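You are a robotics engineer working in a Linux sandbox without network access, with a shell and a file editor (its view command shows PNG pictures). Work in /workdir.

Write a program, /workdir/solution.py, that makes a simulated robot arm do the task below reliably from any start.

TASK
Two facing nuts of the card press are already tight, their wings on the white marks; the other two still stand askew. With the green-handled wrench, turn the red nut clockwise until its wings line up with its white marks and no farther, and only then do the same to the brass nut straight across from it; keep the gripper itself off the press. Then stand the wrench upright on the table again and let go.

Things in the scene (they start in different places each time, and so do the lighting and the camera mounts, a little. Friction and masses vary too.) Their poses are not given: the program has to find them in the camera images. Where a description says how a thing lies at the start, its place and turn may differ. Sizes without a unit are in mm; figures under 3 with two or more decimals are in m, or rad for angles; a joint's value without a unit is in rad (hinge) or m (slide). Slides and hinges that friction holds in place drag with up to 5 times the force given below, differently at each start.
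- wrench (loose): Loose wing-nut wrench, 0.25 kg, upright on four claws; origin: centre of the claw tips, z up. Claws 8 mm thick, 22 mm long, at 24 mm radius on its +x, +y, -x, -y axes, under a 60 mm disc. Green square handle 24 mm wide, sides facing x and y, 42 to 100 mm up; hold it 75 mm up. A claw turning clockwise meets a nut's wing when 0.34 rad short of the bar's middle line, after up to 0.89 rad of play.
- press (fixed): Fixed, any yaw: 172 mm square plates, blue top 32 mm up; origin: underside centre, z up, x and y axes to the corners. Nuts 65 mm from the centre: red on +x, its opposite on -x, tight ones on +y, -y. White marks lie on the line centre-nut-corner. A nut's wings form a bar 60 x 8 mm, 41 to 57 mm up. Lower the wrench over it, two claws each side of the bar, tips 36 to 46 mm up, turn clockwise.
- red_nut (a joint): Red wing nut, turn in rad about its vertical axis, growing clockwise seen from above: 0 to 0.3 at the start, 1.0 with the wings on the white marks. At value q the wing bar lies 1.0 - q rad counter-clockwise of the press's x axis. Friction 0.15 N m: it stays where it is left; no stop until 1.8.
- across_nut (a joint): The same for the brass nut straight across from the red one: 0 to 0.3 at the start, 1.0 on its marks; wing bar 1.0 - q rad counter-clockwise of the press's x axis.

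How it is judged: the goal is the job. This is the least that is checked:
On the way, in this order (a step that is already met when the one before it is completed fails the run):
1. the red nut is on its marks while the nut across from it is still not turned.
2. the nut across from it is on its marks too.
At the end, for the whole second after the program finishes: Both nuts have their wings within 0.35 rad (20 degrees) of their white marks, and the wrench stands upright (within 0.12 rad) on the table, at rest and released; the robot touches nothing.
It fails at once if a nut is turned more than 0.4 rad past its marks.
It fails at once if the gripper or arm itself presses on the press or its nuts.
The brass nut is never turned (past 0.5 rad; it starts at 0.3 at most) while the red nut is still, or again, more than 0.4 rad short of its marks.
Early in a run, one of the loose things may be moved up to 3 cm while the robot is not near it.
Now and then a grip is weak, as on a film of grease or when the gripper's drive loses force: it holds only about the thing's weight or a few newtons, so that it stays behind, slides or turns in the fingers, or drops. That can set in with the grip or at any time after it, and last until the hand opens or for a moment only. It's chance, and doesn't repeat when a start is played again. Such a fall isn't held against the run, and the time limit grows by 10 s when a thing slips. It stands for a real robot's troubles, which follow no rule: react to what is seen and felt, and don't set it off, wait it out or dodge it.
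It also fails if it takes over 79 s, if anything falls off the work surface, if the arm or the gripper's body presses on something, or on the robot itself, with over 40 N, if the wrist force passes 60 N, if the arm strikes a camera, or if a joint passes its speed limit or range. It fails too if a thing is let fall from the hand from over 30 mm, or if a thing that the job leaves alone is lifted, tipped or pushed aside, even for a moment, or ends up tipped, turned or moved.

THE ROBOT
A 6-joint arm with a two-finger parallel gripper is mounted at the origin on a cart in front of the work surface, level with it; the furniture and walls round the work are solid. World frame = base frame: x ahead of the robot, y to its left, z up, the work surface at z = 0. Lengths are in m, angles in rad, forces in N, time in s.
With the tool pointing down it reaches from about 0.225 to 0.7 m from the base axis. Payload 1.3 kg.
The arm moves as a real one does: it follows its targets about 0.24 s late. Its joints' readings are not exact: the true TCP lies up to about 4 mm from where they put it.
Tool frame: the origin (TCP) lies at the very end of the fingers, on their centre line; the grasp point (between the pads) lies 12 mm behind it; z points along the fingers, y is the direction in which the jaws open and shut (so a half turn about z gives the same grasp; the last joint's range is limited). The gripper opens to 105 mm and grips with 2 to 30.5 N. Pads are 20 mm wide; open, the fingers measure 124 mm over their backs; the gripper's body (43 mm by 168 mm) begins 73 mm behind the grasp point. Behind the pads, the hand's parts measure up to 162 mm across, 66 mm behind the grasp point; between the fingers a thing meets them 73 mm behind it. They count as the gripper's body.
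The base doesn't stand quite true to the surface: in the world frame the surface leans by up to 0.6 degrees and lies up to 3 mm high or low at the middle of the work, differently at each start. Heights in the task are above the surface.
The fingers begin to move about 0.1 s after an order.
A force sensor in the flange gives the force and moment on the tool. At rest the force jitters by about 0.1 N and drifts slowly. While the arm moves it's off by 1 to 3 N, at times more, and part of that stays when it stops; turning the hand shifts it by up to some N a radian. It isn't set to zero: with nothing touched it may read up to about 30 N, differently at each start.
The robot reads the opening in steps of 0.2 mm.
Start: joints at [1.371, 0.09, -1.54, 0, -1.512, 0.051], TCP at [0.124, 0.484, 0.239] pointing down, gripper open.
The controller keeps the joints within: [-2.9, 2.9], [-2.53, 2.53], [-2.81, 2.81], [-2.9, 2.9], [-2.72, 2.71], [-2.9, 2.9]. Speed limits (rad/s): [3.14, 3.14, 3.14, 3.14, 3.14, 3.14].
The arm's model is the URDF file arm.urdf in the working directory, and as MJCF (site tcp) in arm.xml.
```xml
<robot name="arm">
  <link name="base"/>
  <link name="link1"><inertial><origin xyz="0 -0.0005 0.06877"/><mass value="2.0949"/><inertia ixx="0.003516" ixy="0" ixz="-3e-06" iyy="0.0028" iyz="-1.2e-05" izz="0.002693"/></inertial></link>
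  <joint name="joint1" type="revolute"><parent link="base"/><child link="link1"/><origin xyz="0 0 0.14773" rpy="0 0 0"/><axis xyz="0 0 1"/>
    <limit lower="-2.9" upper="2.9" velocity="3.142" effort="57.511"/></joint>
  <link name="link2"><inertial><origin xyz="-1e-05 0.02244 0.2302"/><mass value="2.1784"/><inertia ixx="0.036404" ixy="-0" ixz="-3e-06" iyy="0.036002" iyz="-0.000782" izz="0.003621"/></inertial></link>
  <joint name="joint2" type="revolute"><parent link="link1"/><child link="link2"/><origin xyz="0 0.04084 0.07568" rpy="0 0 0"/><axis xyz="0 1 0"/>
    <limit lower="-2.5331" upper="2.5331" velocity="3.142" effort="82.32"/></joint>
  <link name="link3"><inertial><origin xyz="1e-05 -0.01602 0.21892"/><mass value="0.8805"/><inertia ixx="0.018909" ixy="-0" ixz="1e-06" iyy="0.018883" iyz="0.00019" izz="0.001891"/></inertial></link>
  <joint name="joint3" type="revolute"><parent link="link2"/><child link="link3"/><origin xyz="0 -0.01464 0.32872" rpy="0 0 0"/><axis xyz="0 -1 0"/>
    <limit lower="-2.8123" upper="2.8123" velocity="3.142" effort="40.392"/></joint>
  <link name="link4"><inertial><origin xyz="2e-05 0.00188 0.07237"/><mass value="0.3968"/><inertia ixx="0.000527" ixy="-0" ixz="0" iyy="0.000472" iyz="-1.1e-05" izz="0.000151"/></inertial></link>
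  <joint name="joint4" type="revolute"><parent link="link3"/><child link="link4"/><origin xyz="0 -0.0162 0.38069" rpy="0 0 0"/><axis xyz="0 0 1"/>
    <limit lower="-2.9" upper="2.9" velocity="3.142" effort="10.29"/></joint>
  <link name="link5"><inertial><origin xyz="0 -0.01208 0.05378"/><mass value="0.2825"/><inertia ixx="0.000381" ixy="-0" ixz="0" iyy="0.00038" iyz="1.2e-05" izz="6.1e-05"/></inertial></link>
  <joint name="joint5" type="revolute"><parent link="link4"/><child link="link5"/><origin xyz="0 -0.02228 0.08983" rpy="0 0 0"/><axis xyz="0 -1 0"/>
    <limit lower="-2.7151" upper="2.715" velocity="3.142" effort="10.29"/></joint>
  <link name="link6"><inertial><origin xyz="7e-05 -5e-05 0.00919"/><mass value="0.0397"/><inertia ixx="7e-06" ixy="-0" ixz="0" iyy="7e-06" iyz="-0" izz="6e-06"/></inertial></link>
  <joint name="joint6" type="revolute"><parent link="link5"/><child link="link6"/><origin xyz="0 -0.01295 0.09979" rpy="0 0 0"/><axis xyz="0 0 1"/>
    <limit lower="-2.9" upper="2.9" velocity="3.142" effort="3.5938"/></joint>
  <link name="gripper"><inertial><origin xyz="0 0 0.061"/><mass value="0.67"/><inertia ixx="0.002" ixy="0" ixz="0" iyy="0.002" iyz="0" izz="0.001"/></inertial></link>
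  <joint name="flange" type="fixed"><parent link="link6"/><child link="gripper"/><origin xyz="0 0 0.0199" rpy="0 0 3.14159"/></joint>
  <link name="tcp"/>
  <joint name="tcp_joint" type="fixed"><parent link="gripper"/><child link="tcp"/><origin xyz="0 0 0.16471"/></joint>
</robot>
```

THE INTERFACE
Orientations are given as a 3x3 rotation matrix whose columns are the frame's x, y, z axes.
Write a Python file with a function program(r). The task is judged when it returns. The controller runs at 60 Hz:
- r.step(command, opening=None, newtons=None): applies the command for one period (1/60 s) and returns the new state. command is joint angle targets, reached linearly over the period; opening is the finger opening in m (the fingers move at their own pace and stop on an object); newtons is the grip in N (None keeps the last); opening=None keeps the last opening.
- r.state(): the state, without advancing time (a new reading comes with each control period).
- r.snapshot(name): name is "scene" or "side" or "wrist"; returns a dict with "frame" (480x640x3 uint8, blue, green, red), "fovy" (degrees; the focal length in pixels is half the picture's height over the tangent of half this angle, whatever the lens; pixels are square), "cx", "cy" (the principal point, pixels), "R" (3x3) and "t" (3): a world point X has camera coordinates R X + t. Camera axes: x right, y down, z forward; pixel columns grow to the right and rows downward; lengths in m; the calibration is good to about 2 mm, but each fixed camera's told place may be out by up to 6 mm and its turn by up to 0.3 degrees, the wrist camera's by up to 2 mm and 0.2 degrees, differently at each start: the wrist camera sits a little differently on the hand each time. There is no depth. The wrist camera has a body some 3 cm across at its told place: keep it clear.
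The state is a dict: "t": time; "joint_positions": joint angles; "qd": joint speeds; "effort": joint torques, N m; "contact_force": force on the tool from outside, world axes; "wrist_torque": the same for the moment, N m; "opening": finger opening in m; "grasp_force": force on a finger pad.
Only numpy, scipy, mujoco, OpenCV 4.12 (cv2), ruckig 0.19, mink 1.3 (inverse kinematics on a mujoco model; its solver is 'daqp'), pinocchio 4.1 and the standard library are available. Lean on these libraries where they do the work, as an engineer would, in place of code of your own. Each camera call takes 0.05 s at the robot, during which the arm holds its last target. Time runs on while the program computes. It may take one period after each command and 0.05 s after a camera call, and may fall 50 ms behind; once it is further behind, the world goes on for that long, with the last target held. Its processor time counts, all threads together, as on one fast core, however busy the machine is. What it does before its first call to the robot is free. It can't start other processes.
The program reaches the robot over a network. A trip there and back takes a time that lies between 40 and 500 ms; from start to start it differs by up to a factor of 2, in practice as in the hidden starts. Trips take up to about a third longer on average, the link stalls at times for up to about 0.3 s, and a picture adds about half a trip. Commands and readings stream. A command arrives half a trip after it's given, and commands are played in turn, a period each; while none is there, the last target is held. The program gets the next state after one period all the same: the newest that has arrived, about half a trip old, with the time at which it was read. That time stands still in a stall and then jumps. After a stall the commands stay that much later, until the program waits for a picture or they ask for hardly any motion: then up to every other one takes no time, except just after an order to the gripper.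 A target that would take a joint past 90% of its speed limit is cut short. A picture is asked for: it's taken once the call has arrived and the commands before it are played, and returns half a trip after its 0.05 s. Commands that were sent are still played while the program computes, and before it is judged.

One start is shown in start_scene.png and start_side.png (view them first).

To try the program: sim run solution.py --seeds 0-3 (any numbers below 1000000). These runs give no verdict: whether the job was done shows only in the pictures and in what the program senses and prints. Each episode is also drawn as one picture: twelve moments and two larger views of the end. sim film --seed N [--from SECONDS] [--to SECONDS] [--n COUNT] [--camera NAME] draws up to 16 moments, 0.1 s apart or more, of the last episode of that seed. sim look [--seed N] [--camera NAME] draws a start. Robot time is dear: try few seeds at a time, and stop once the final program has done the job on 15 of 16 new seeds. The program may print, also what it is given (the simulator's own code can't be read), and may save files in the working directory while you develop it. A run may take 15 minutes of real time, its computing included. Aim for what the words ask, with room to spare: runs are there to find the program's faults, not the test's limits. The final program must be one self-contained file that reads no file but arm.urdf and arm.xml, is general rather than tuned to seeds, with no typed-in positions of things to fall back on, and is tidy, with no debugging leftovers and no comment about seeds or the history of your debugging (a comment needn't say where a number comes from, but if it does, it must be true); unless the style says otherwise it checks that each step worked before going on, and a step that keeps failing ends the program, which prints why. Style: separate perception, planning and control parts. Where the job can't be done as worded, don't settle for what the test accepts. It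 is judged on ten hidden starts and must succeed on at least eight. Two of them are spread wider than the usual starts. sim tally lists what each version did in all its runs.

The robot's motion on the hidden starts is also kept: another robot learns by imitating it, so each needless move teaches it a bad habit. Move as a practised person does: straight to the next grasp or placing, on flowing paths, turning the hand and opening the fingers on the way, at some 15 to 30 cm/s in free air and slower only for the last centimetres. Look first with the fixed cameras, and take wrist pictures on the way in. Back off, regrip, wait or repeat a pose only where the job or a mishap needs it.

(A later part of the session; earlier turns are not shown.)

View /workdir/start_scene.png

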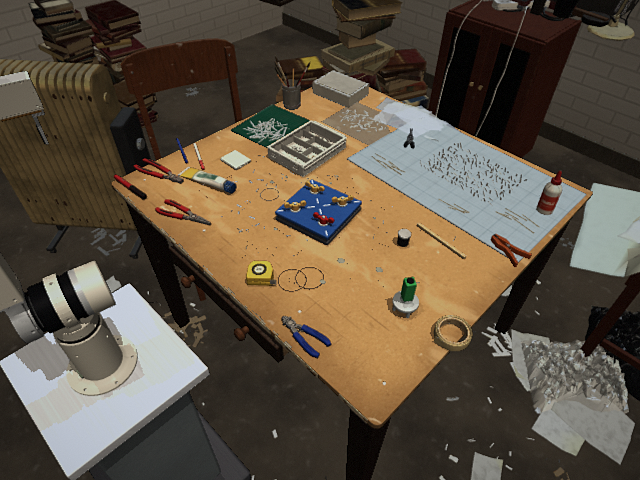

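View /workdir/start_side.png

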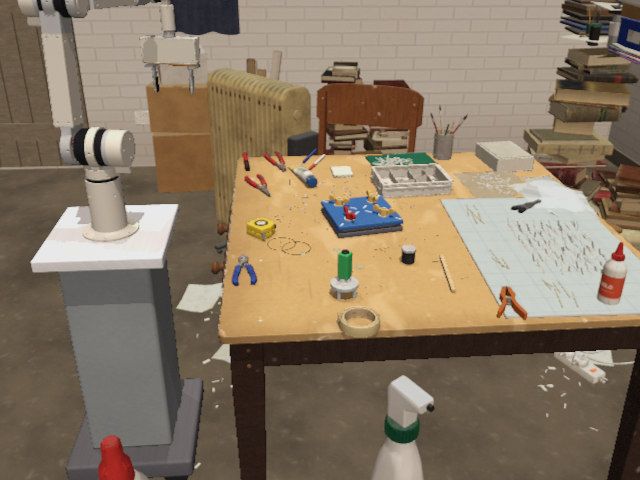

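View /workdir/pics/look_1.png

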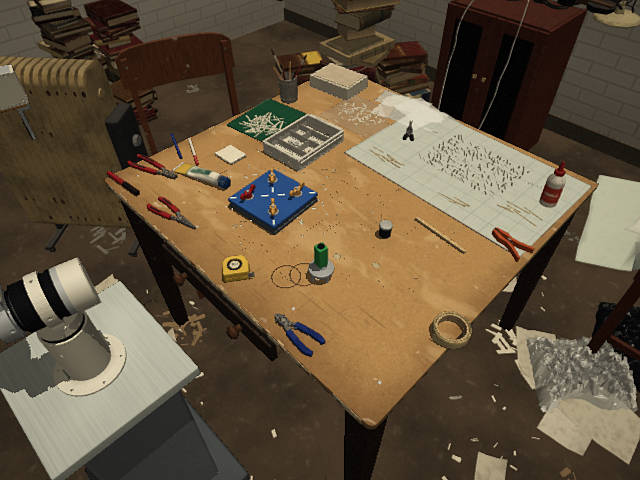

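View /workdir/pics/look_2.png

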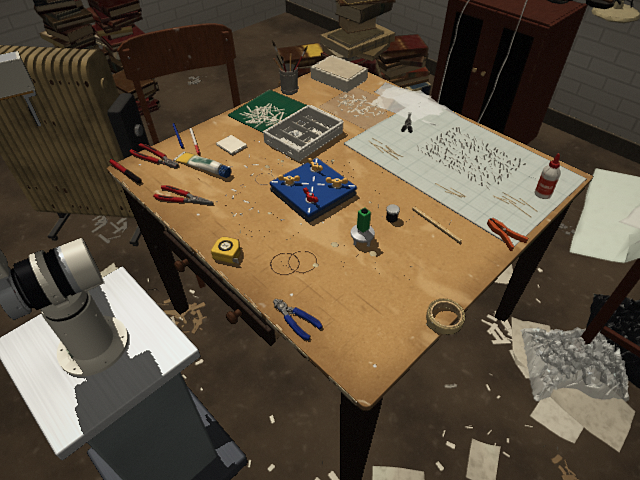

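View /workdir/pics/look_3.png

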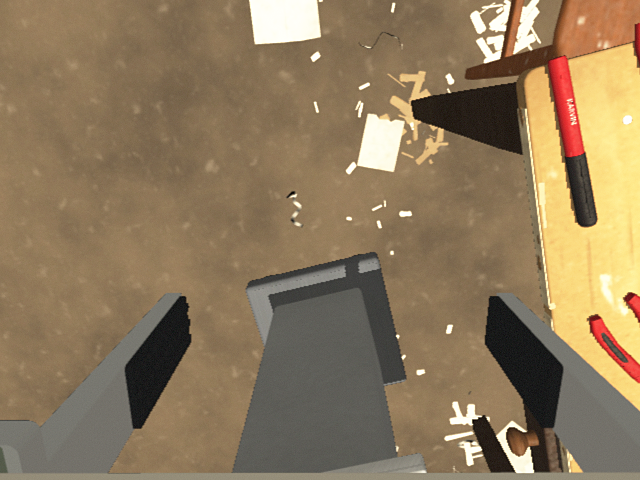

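```bash
cd /workdir; mkdir -p data; cat > probe.py <<'E'
import numpy as np, pickle, time, os
def program(r):
    s=r.state(); print(s)
    d={'s':s}
    for n in ['scene','side','wrist']:
        d[n]=r.snapshot(n); print(n, r.state()['t'], {k:v for k,v in d[n].items() if k!='frame'})
    k=len(os.listdir('data'))
    pickle.dump(d,open('data/p%d_%d.pk'%(k,os.getpid()),'wb'))
E
time sim run probe.py --seeds 0-5; ls data; sim tally
```

```text
seed 0: ran (1.77 s)
  peaks (forces smoothed over 0.04 s; joint_speed as a share of its limit): {'wrist_N': 0.02, 'joint_speed': 0.0}
  printed:
    {'t': 0.0, 'joint_positions': array([ 1.37049822e+00,  9.09438899e-02, -1.53981322e+00,  1.19516306e-04,
           -1.51149447e+00,  5.04938456e-02]), 'qd': array([ 0.00173281, -0.00102991, -0.00237571, -0.00210708, -0.00372736,
           -0.00047483]), 'effort': array([-7.46056964e-04, -1.18329934e+01,  1.01503223e+01, -3.46465941e-01,
           -2.18411869e-02,  3.17443414e-03]), 'contact_force': array([  7.98396905,  15.50303171, -25.97764619]), 'wrist_torque': array([ 0.41272359, -0.48929688, -0.16451884]), 'grasp_force': 0.0, 'opening': 0.10515200000000001}
    scene 0.125 {'fovy': 53.63050238022616, 'cx': 325.2890658750395, 'cy': 236.71983042965442, 'R': array([[ 0.69836327, -0.71517932, -0.02841254],
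           [-0.527417  , -0.48736845, -0.69591904],
           [ 0.48385953,  0.50098955, -0.71755796]]), 't': array([-0.46380526,  0.24144962,  0.98087286])}
    side 0.2667 {'fovy': 40.983005666173334, 'cx': 324.8883590325318, 'cy': 229.78693564386037, 'R': array([[ 0.99487507, -0.09872306, -0.02184836],
           [-0.06165117, -0.42100957, -0.9049586 ],
           [ 0.08014191,  0.90166773, -0.42493832]]), 't': array([-0.53707567,  0.02715913,  1.64046243])}
    wrist 0.4417 {'fovy': 56.92014537317328, 'cx': 326.0573420935039, 'cy': 234.3921143728039, 'R': array([[ 0.96879973, -0.24784155, -0.00128764],
           [-0.23809493, -0.93211845,  0.2728846 ],
           [-0.06883238, -0.26406395, -0.96204591]]), 't': array([0.00454189, 0.44578116, 0.52520817])}
seed 1: ran (1.75 s)
  peaks (forces smoothed over 0.04 s; joint_speed as a share of its limit): {'wrist_N': 0.02, 'joint_speed': 0.0}
  printed:
    {'t': 0.0, 'joint_positions': array([ 1.37050668e+00,  9.09411735e-02, -1.54187788e+00,  1.19588629e-04,
           -1.51149554e+00,  5.05013002e-02]), 'qd': array([-0.00097818,  0.00069696, -0.00294905, -0.00011958,  0.00461546,
            0.00264437]), 'effort': array([-7.13826585e-02, -1.17446273e+01,  8.23946039e+00, -3.54405212e-01,
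           -5.73413849e-03,  7.32461874e-03]), 'contact_force': array([  2.35226625, -14.66695249,  -6.69565094]), 'wrist_torque': array([-0.16695558,  0.04905905, -0.15712427]), 'grasp_force': 0.0, 'opening': 0.10515200000000001}
    scene 0.1167 {'fovy': 53.63050238022616, 'cx': 325.2890658750395, 'cy': 236.71983042965442, 'R': array([[ 0.70503491, -0.70912115, -0.00854154],
           [-0.51340606, -0.50206473, -0.69594916],
           [ 0.48922386,  0.49505373, -0.71804026]]), 't': array([-0.47594609,  0.26058218,  0.95972567])}
    side 0.2667 {'fovy': 40.983005666173334, 'cx': 324.8883590325318, 'cy': 229.78693564386037, 'R': array([[ 0.99629973, -0.08393108, -0.01850445],
           [-0.05477549, -0.45415823, -0.8892356 ],
           [ 0.06623056,  0.88695878, -0.45707509]]), 't': array([-0.53968923, -0.00517107,  1.65027332])}
    wrist 0.4167 {'fovy': 56.92014537317328, 'cx': 326.0573420935039, 'cy': 234.3921143728039, 'R': array([[ 0.96880052, -0.24783898, -0.00118228],
           [-0.23797076, -0.93153744,  0.27496894],
           [-0.06924936, -0.2661087 , -0.96145238]]), 't': array([0.00448247, 0.44461389, 0.52494442])}
seed 2: ran (1.74 s)
  peaks (forces smoothed over 0.04 s; joint_speed as a share of its limit): {'wrist_N': 0.01, 'joint_speed': 0.0}
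  printed:
    {'t': 0.0, 'joint_positions': array([ 1.37050350e+00,  9.09522306e-02, -1.53981488e+00,  1.18572307e-04,
           -1.51149589e+00,  5.05035104e-02]), 'qd': array([-0.00090539, -0.00154859,  0.00279054,  0.00136074,  0.00171736,
           -0.00201265]), 'effort': array([ 1.60964805e-02, -9.32130551e+00,  1.01466240e+01, -3.44424256e-01,
           -2.18768904e-02, -5.63564090e-03]), 'contact_force': array([ -0.59552955,  -5.68154968, -22.26336391]), 'wrist_torque': array([ 0.16118956,  0.31630829, -0.08414759]), 'grasp_force': 0.0, 'opening': 0.10515200000000001}
    scene 0.1167 {'fovy': 53.63050238022616, 'cx': 325.2890658750395, 'cy': 236.71983042965442, 'R': array([[ 0.70978243, -0.7044185 , -0.00186647],
           [-0.50586877, -0.50787332, -0.69725281],
           [ 0.49020985,  0.49584198, -0.71682288]]), 't': array([-0.47530303,  0.22705353,  0.98307628])}
    side 0.2667 {'fovy': 40.983005666173334, 'cx': 324.8883590325318, 'cy': 229.78693564386037, 'R': array([[ 0.99574929, -0.09102419, -0.01406967],
           [-0.0509819 , -0.41747569, -0.9072568 ],
           [ 0.07670857,  0.90411761, -0.4203417 ]]), 't': array([-0.55233346,  0.0421459 ,  1.64712752])}
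    wrist 0.4083 {'fovy': 56.92014537317328, 'cx': 326.0573420935039, 'cy': 234.3921143728039, 'R': array([[ 0.96879941, -0.24784278, -0.00128642],
           [-0.23809589, -0.93211597,  0.27289222],
           [-0.06883346, -0.26407153, -0.96204375]]), 't': array([0.00453864, 0.44577951, 0.5252071 ])}
seed 3: ran (1.67 s)
  peaks (forces smoothed over 0.04 s; joint_speed as a share of its limit): {'wrist_N': 0.02, 'joint_speed': 0.0}
  printed:
    {'t': 0.0, 'joint_positions': array([ 1.37049449e+00,  9.09507834e-02, -1.53981781e+00,  1.14262080e-04,
           -1.51148989e+00,  5.04999057e-02]), 'qd': array([-0.00177932,  0.00188218,  0.00115571,  0.00200973, -0.00056724,
           -0.0020398 ]), 'effort': array([ 8.95563449e-02, -9.30908260e+00,  1.01492139e+01, -3.23926622e-01,
           -1.66042666e-02, -1.12012230e-03]), 'contact_force': array([ 7.28330161, -0.08923166,  0.56308008]), 'wrist_torque': array([-0.00182479, -0.09496719, -0.04957366]), 'grasp_force': 0.0, 'opening': 0.10515200000000001}
    scene 0.0917 {'fovy': 53.63050238022616, 'cx': 325.2890658750395, 'cy': 236.71983042965442, 'R': array([[ 0.7353173 , -0.6772605 ,  0.02503356],
           [-0.46793405, -0.5340736 , -0.70413288],
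           [ 0.49025115,  0.50604704, -0.70962681]]), 't': array([-0.47008065,  0.22507261,  0.97541481])}
    side 0.225 {'fovy': 40.983005666173334, 'cx': 324.8883590325318, 'cy': 229.78693564386037, 'R': array([[ 0.99561439, -0.086536  ,  0.03554573],
           [-0.00623404, -0.44048169, -0.89773995],
           [ 0.09334407,  0.89358122, -0.43908938]]), 't': array([-0.55240284, -0.01927487,  1.63956017])}
    wrist 0.35 {'fovy': 56.92014537317328, 'cx': 326.0573420935039, 'cy': 234.3921143728039, 'R': array([[ 0.96879794, -0.24784856, -0.00128207],
           [-0.23810216, -0.93211259,  0.27289831],
           [-0.06883248, -0.26407805, -0.96204203]]), 't': array([0.00453829, 0.4457748 , 0.52520686])}
seed 4: ran (1.76 s)
  peaks (forces smoothed over 0.04 s; joint_speed as a share of its limit): {'wrist_N': 0.02, 'joint_speed': 0.0}
  printed:
    {'t': 0.0, 'joint_positions': array([ 1.37050510e+00,  9.09410939e-02, -1.54187730e+00,  1.22929633e-04,
           -1.51149495e+00,  5.04994065e-02]), 'qd': array([-0.00027386,  0.00098203, -0.00055261, -0.00169081, -0.00090707,
            0.00080316]), 'effort': array([-5.05989800e-02, -1.17495220e+01,  8.23489161e+00, -3.49166746e-01,
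           -1.97460557e-02, -4.22758757e-03]), 'contact_force': array([-18.05851367,  -1.45584547,  -5.49377479]), 'wrist_torque': array([ 0.01790941,  0.56859169, -0.19978722]), 'grasp_force': 0.0, 'opening': 0.10515200000000001}
    scene 0.125 {'fovy': 53.63050238022616, 'cx': 325.2890658750395, 'cy': 236.71983042965442, 'R': array([[ 7.03805130e-01, -7.10393023e-01, -3.03357792e-04],
           [-5.24582572e-01, -5.19429760e-01, -6.74541214e-01],
           [ 4.79031799e-01,  4.74904703e-01, -7.38237129e-01]]), 't': array([-0.47572915,  0.24550485,  0.98222667])}
    side 0.275 {'fovy': 40.983005666173334, 'cx': 324.8883590325318, 'cy': 229.78693564386037, 'R': array([[ 0.99621723, -0.08574999,  0.01407735],
           [-0.0253126 , -0.44133022, -0.89698769],
           [ 0.08312944,  0.89323825, -0.44183132]]), 't': array([-0.55369871,  0.01260212,  1.64264818])}
    wrist 0.425 {'fovy': 56.92014537317328, 'cx': 326.0573420935039, 'cy': 234.3921143728039, 'R': array([[ 0.96879997, -0.24784111, -0.00118114],
           [-0.23797312, -0.93153685,  0.27496887],
           [-0.06924887, -0.26610876, -0.9614524 ]]), 't': array([0.00448142, 0.44461367, 0.52494447])}
seed 5: ran (1.73 s)
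  peaks (forces smoothed over 0.04 s; joint_speed as a share of its limit): {'wrist_N': 0.01, 'joint_speed': 0.0}
  printed:
    {'t': 0.0, 'joint_positions': array([ 1.37050242e+00,  9.09447906e-02, -1.53981681e+00,  1.14932672e-04,
           -1.51149134e+00,  5.04961019e-02]), 'qd': array([ 0.00103247,  0.0039788 , -0.00127347, -0.00336508,  0.00191534,
           -0.00013201]), 'effort': array([-3.91968598e-03, -1.19055667e+01,  1.01345060e+01, -3.40645293e-01,
           -3.42070104e-02,  3.65762532e-03]), 'contact_force': array([  3.61326059, -18.25855554,  -3.54636494]), 'wrist_torque': array([-1.07271743, -0.35866798,  0.74741289]), 'grasp_force': 0.0, 'opening': 0.10515200000000001}
    scene 0.1167 {'fovy': 53.63050238022616, 'cx': 325.2890658750395, 'cy': 236.71983042965442, 'R': array([[ 0.68937931, -0.7242212 , -0.01611889],
           [-0.51477185, -0.47410827, -0.71430476],
           [ 0.50967255,  0.50072448, -0.69964912]]), 't': array([-0.46761206,  0.27963001,  0.94718139])}
    side 0.25 {'fovy': 40.983005666173334, 'cx': 324.8883590325318, 'cy': 229.78693564386037, 'R': array([[ 0.99707394, -0.07400271, -0.0191612 ],
           [-0.04852729, -0.41907553, -0.90665363],
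           [ 0.05906484,  0.90493055, -0.42144044]]), 't': array([-0.53126628,  0.02542821,  1.65700551])}
    wrist 0.4 {'fovy': 56.92014537317328, 'cx': 326.0573420935039, 'cy': 234.3921143728039, 'R': array([[ 0.96879972, -0.24784156, -0.00128783],
           [-0.23809456, -0.93211718,  0.27288926],
           [-0.0688337 , -0.26406841, -0.96204459]]), 't': array([0.0045404 , 0.44577976, 0.52520712])}
6 run
p0_1006.pk
p1_999.pk
p2_1002.pk
p3_1000.pk
p4_1034.pk
p5_1031.pk
version 1, probe.py: 6 runs, on seeds 0-5; peak wrist force 0 N, highest fall 0 mm, largest shift of a thing to be left alone 0 mm
The program as it stands hasn't run.

real	0m11.778s
user	0m0.024s
sys	0m0.008s
```

```bash
cd /workdir; cat > v.py <<'E'
import pickle,glob,cv2,numpy as np,mujoco
np.set_printoptions(precision=4,suppress=True)
m=mujoco.MjModel.from_xml_path('arm.xml');d=mujoco.MjData(m)
rows=[]
for f in sorted(glob.glob('data/p*.pk')):
    D=pickle.load(open(f,'rb'))
    d.qpos[:]=D['s']['joint_positions'];mujoco.mj_kinematics(m,d)
    R=d.site_xmat[0].reshape(3,3);p=d.site_xpos[0]
    w=D['wrist'];print(R.T@w['R'].T,R.T@(-w['R'].T@w['t']-p))
    for n in['scene','side']: print(n,-D[n]['R'].T@D[n]['t'])
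    a=D['scene']['frame'][150:330,210:450];b=D['side']['frame'][170:350,250:490]
    rows.append(cv2.resize(np.hstack([a,b]),None,fx=3,fy=3,interpolation=cv2.INTER_CUBIC))
print(R,p)
cv2.imwrite('pics/a.png',np.vstack(rows[:3]));cv2.imwrite('pics/b.png',np.vstack(rows[3:]))
E
python v.py
```

View /workdir/pics/a.png

View /workdir/pics/b.png

```text
[[ 0.0003 -0.9622 -0.2722]
 [ 1.      0.0007 -0.0011]
 [ 0.0012 -0.2722  0.9622]] [ 0.0721 -0.0042 -0.1455]
scene [-0.0297 -0.7069  0.8621]
side [ 0.4258 -1.5219  0.7228]
[[ 0.0003 -0.9622 -0.2723]
 [ 1.      0.0007 -0.0011]
 [ 0.0012 -0.2723  0.9622]] [ 0.0721 -0.0042 -0.1455]
scene [-0.0002 -0.6818  0.8664]
side [ 0.4281 -1.5114  0.7397]
[[ 0.0003 -0.9622 -0.2723]
 [ 1.      0.0007 -0.0011]
 [ 0.0012 -0.2723  0.9622]] [ 0.0721 -0.0042 -0.1455]
scene [-0.0272 -0.6918  0.8624]
side [ 0.3968 -1.5214  0.7222]
[[ 0.0003 -0.9622 -0.2722]
 [ 1.      0.0007 -0.0011]
 [ 0.0012 -0.2722  0.9622]] [ 0.0721 -0.0042 -0.1455]
scene [-0.0234 -0.7054  0.8587]
side [ 0.4045 -1.5207  0.7099]
[[ 0.0003 -0.9622 -0.2722]
 [ 1.      0.0007 -0.0011]
 [ 0.0012 -0.2722  0.9622]] [ 0.0721 -0.0042 -0.1455]
scene [-0.0164 -0.6804  0.8549]
side [ 0.4331 -1.5281  0.7112]
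[[ 0.0003 -0.9622 -0.2723]
 [ 1.      0.0007 -0.0011]
 [ 0.0012 -0.2723  0.9622]] [ 0.0721 -0.0042 -0.1455]
scene [-0.0069 -0.6769  0.8906]
side [ 0.4154 -1.5092  0.7449]
[[ 0.2482  0.9687 -0.0007]
 [ 0.9687 -0.2482 -0.0026]
 [-0.0027  0.     -1.    ]] [0.1239 0.4837 0.2372]
```

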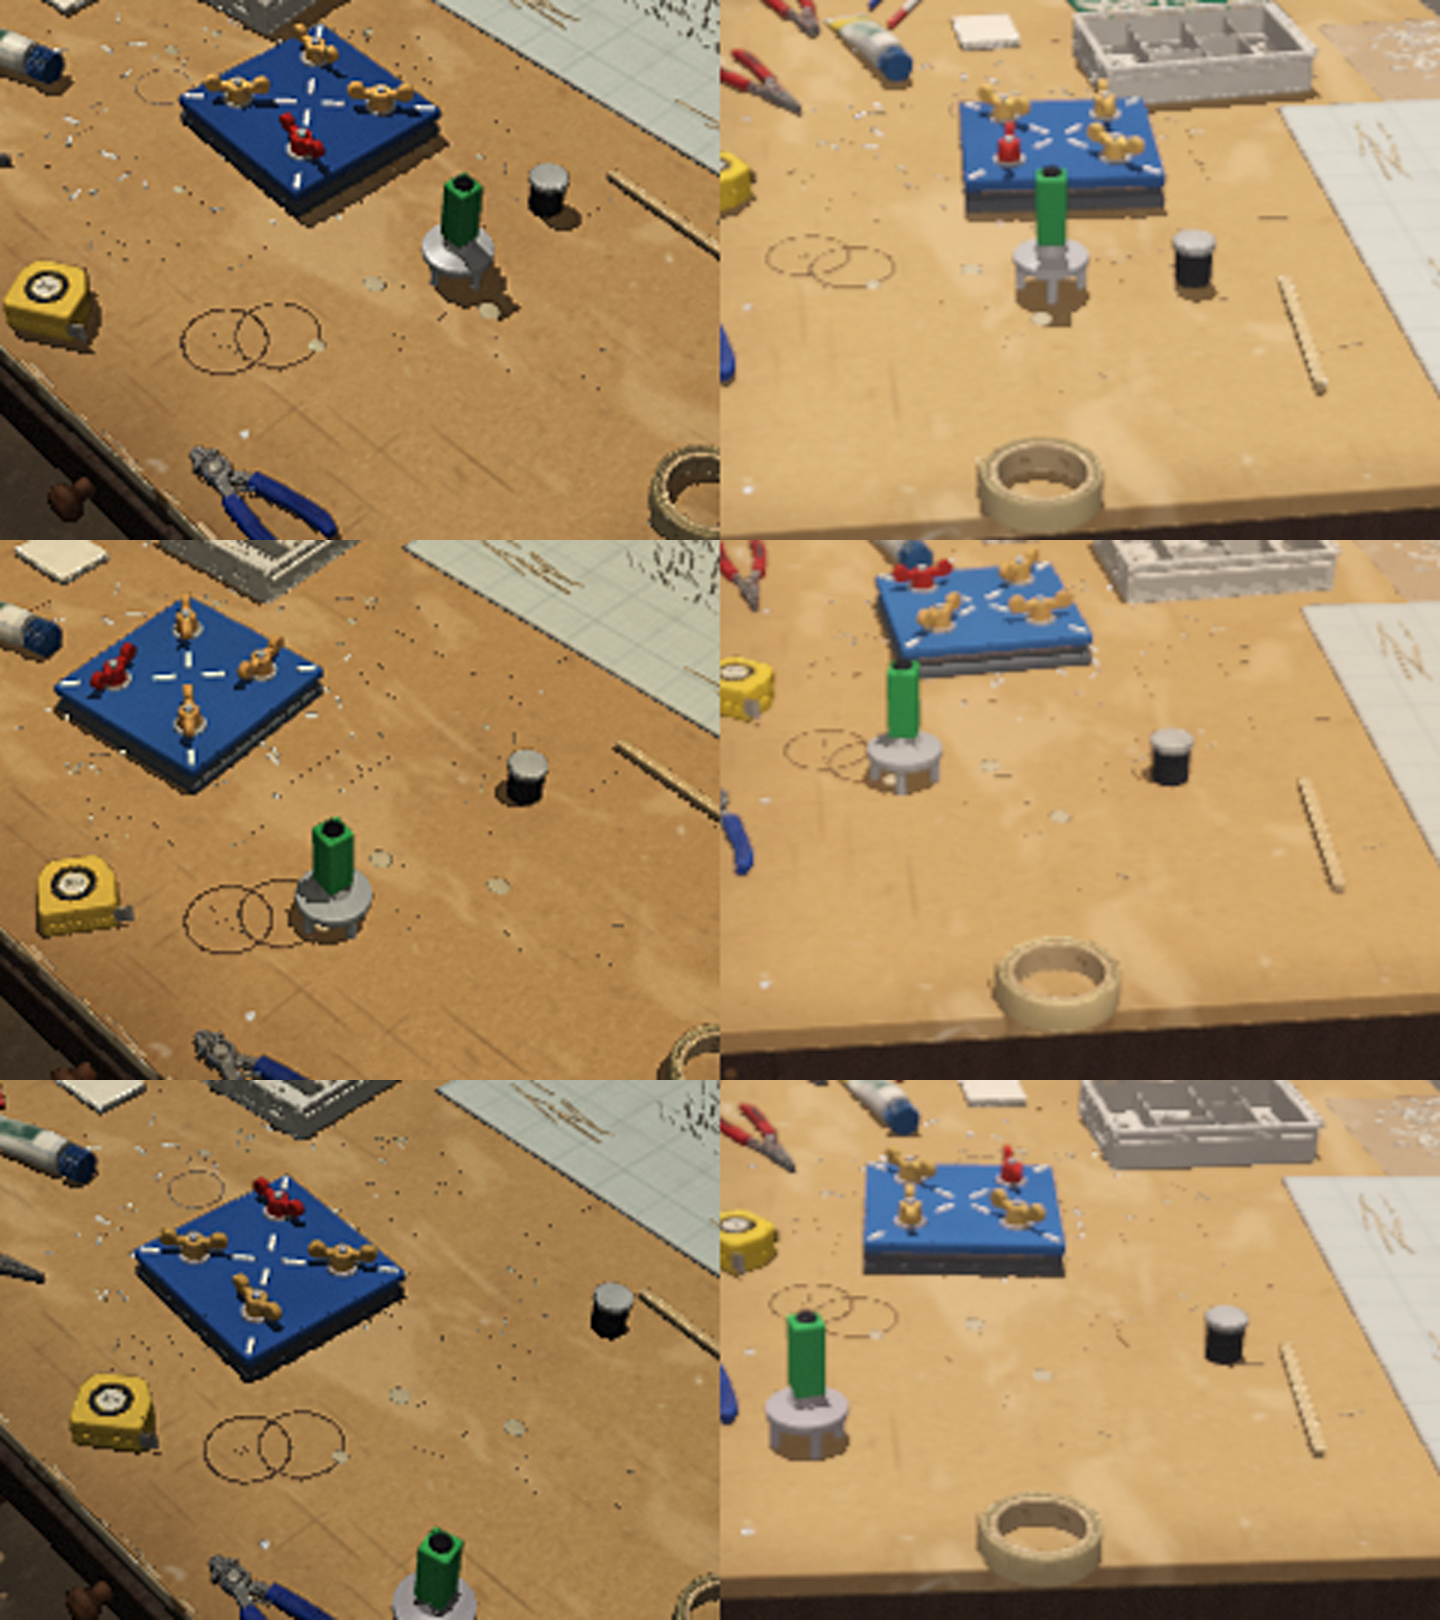

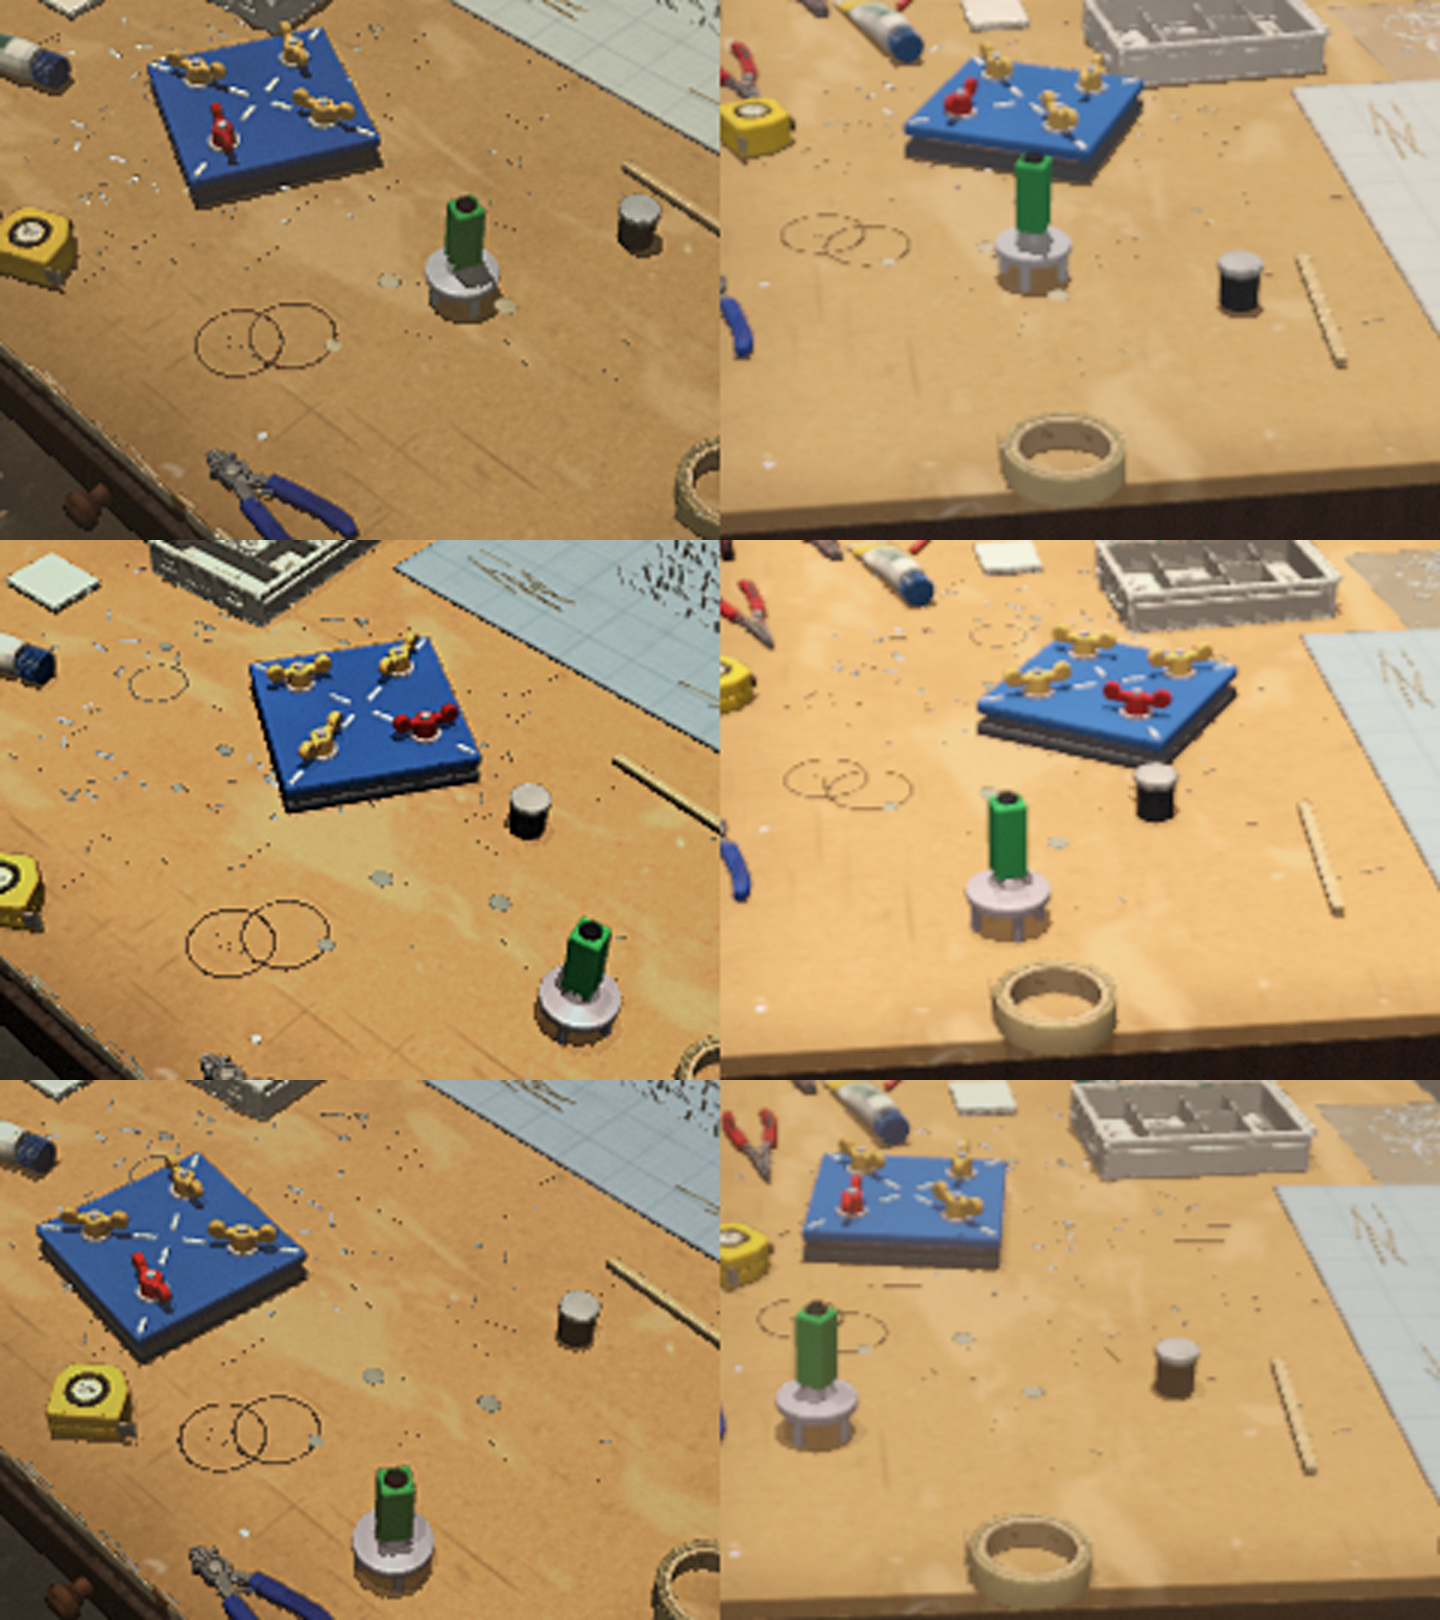

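```bash
cd /workdir; cat > coarse.py <<'E'
import numpy as np, cv2
class View:
    def __init__(s,d):
        s.img=d['frame'];s.R=d['R'];s.t=d['t'];s.f=240/np.tan(np.radians(d['fovy'])/2);s.c=np.array([d['cx'],d['cy']]);s.eye=-s.R.T@s.t
        s.hsv=cv2.cvtColor(s.img,cv2.COLOR_BGR2HSV)
    def proj(s,X):
        c=X@s.R.T+s.t;return c[...,:2]/c[...,2:]*s.f+s.c
    def back(s,uv,z):
        uv=np.asarray(uv,float);d=np.concatenate([(uv-s.c)/s.f,np.ones(uv.shape[:-1]+(1,))],-1)@s.R
        return s.eye+d*((z-s.eye[2])/d[...,2:])
def coarse(a,b):
    m=cv2.inRange(a.hsv,(98,130,50),(120,255,255))
    n,l,st,c=cv2.connectedComponentsWithStats(m);best=None
    for i in range(1,n):
        if st[i,4]<500: continue
        v,u=np.nonzero(l==i);P=a.back(np.c_[u,v],.03)
        (x,y),(w,h),an=cv2.minAreaRect(P[:,:2].astype(np.float32))
        e=abs(w-.172)+abs(h-.172)
        if best is None or e<best[0]:best=(e,x,y,np.radians(an)+np.pi/4,w,h)
    m=cv2.inRange(a.hsv,(50,120,30),(80,255,255))
    n,l,st,c=cv2.connectedComponentsWithStats(m);W=[]
    for i in range(1,n):
        if 100<st[i,4]<500:
            P=a.back(c[i],.073); u,v=b.proj(P).astype(int)
            if 0<=u<640 and 0<=v<480 and 50<b.hsv[v,u,0]<80 and b.hsv[v,u,1]>100: W.append(P)
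    return best,W
if __name__=='__main__':
    import pickle,glob
    for f in sorted(glob.glob('data/p*.pk')):
        D=pickle.load(open(f,'rb'));a,b=View(D['scene']),View(D['side']);p,W=coarse(a,b);print(np.round(p,3),np.round(W,3))
        for v in(a,b):
            u,w=v.proj(W[0]).astype(int);u2,w2=v.proj(np.array([p[1]+.04*np.cos(p[3]+.78),p[2]+.04*np.sin(p[3]+.78),.032])).astype(int);print('   ',v.hsv[w,u],v.hsv[w2,u2])
E
python coarse.py
cat > probe2.py <<'E'
import numpy as np, pickle, os, mujoco, mink, sys
sys.path.insert(0,'/workdir')
from coarse import *
m=mujoco.MjModel.from_xml_path('arm.xml');cfg=mink.Configuration(m);task=mink.FrameTask('tcp','site',1.,1.)
def Rz(a):return np.array([[np.cos(a),-np.sin(a),0],[np.sin(a),np.cos(a),0],[0,0,1]])
def ik(p):
    task.set_target(mink.SE3.from_rotation_and_translation(mink.SO3.from_matrix(Rz(p[3])@np.diag([1.,-1,-1])),p[:3]))
    for _ in range(3):cfg.integrate_inplace(mink.solve_ik(cfg,[task],1.,'daqp',1e-9),1.)
    return cfg.q.copy()
def program(r):
    s=r.state();cfg.update(s['joint_positions']);T=cfg.get_transform_frame_to_world('tcp','site').as_matrix()
    cur=[np.r_[T[:3,3],np.arctan2(T[1,0],T[0,0])]];log=[];pics=[]
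    def step(p,o=None,n=None):
        q=ik(p);s=r.step(q,o,n);log.append((p.copy(),q,s))
    def go(p,T,o=None):
        p=np.array(p,float);n=int(T*60)
        for i in range(1,n+1):
            u=i/n;step(cur[0]+(p-cur[0])*u**3*(10-15*u+6*u*u),o)
        cur[0]=p
    def wait(T,o=None,n=None):
        for i in range(int(T*60)):step(cur[0],o,n)
    def pic(n='wrist'):
        d=r.snapshot(n);pics.append((n,d,r.state(),len(log)));return d
    p,W=coarse(View(pic('scene')),View(pic('side')));W=W[0];x,y=p[1:3]
    go([x,y,.22,.5],2.5);pic();wait(.6);pic()
    go([x,y,.14,0],1.2);pic();wait(.6);pic()
    go([x+.03,y+.06,.12,1.2],1.2);wait(.6);pic()
    go([x-.03,y-.06,.12,-1.2],2);wait(.6);pic()
    go([W[0],W[1],.18,0],1.5);pic();wait(.6);pic()
    go([W[0],W[1],.13,.5],1);wait(.6);pic()
    pickle.dump((log,pics),open('data/e%d.pk'%len(os.listdir('data')),'wb'))
E
sim run probe2.py --seeds 0-1; ls data
```

```text
[1.000e-03 6.550e-01 3.500e-02 2.277e+00 1.730e-01 1.720e-01] [[ 0.613 -0.187  0.073]]
    [ 66 163  50] [109 175 121]
    [ 67 152 109] [  3  41 176]
[0.004 0.578 0.102 0.875 0.172 0.176] [[ 0.491 -0.169  0.073]]
    [ 64 165  68] [107 167 130]
    [ 65 156 124] [106 141 170]
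[1.000e-03 5.610e-01 1.700e-02 2.299e+00 1.720e-01 1.730e-01] [[ 0.416 -0.33   0.073]]
    [ 67 183  46] [109 186 126]
    [ 66 148  98] [ 18 128 179]
[0.003 0.627 0.075 1.877 0.174 0.171] []
seed 0: stopped at 0.29 s: the program stopped with an error, or used up its computing time (0.29 s)
  peaks (forces smoothed over 0.04 s; joint_speed as a share of its limit): {'wrist_N': 0.01, 'joint_speed': 0.0}
  printed:
    Traceback (most recent call last):
      File "/workdir/probe2.py", line 24, in program
        p,W=coarse(View(pic('scene')),View(pic('side')));W=W[0];x,y=p[1:3]
                                                           ~^^^
    IndexError: list index out of range
seed 1: ran (16.03 s)
  peaks (forces smoothed over 0.04 s; joint_speed as a share of its limit): {'wrist_N': 0.37, 'joint_speed': 0.64}
seed 1 drawn, picture: /workdir/pics/film_8_1.png
2 run
e6.pk
p0_1006.pk
p1_999.pk
p2_1002.pk
p3_1000.pk
p4_1034.pk
p5_1031.pk
Traceback (most recent call last):
  File "/workdir/coarse.py", line 32, in <module>
    u,w=v.proj(W[0]).astype(int);u2,w2=v.proj(np.array([p[1]+.04*np.cos(p[3]+.78),p[2]+.04*np.sin(p[3]+.78),.032])).astype(int);print('   ',v.hsv[w,u],v.hsv[w2,u2])
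               ~^^^
IndexError: list index out of range
```

```bash
cd /workdir; cat > v2.py <<'E'
import pickle,cv2,numpy as np
from coarse import *
log,pics=pickle.load(open('data/e6.pk','rb'))
ims=[p[1]['frame'] for p in pics[2:]]
cv2.imwrite('pics/a.png',np.vstack([np.hstack(ims[0:3]),np.hstack(ims[3:6]),np.hstack(ims[6:9])]))
cv2.imwrite('pics/b.png',cv2.resize(ims[3],None,fx=2.5,fy=2.5,interpolation=cv2.INTER_CUBIC))
D=pickle.load(open('data/p3_1000.pk','rb'));a=View(D['scene']);print(a.hsv[215:245:2,360:372:2].transpose(2,0,1))
E
python v2.py
```

View /workdir/pics/a.png

View /workdir/pics/b.png

```text
[[[ 15  16  16  45  27  16]
  [ 63  18  15   8  57  15]
  [ 62  43   5   7  51  56]
  [ 54  62  62  61  60  61]
  [ 49  54  54  49  47  53]
  [ 52  46  48  47  49  52]
  [ 52  48  48  48  48  46]
  [ 49  50  48  50  49  39]
  [ 48  49  47  48  49  36]
  [ 48  48  47  49  47  49]
  [ 50  48  48  47  47  45]
  [ 47  48  47  48  48  44]
  [ 20  50  44  19  15  12]
  [ 20  15  16  14  18  16]
  [ 15  23  18  21  18  16]]

 [[132 132 120 105 113 129]
  [140  80  75  89 113 130]
  [138  96 101 101 110 126]
  [118 135 136 135 132 131]
  [123 123 121 122 111 119]
  [118 121 119 124 125 117]
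  [112 113 118 123 121 115]
  [124 112 114 112 117 106]
  [128 118 124 117 121 118]
  [119 117 120 117 123  47]
  [134 119 120 115 130  47]
  [121 120 117 127 134  69]
  [ 19 151  72  35  33  43]
  [ 16  40  34  40  31  41]
  [ 13  12  42  40  33  42]]

 [[187 183 121  85 140 174]
  [146  32  41  43  61 196]
  [126  56  43  43  65 138]
  [ 65 145 144 132 126  84]
  [ 60  77  80  65  60  60]
  [ 65  61  62  64  63  63]
  [ 66  61  65  62  63  62]
  [ 64  66  65  66  63  72]
  [ 64  65  64  63  61  69]
  [ 62  63  66  63  62  86]
  [ 61  62  64  62  61  86]
  [ 55  64  63  62  61  63]
  [123  59  67  80  77  78]
  [140  77  82  83  81  80]
  [199 176  73  82  78  79]]]
```

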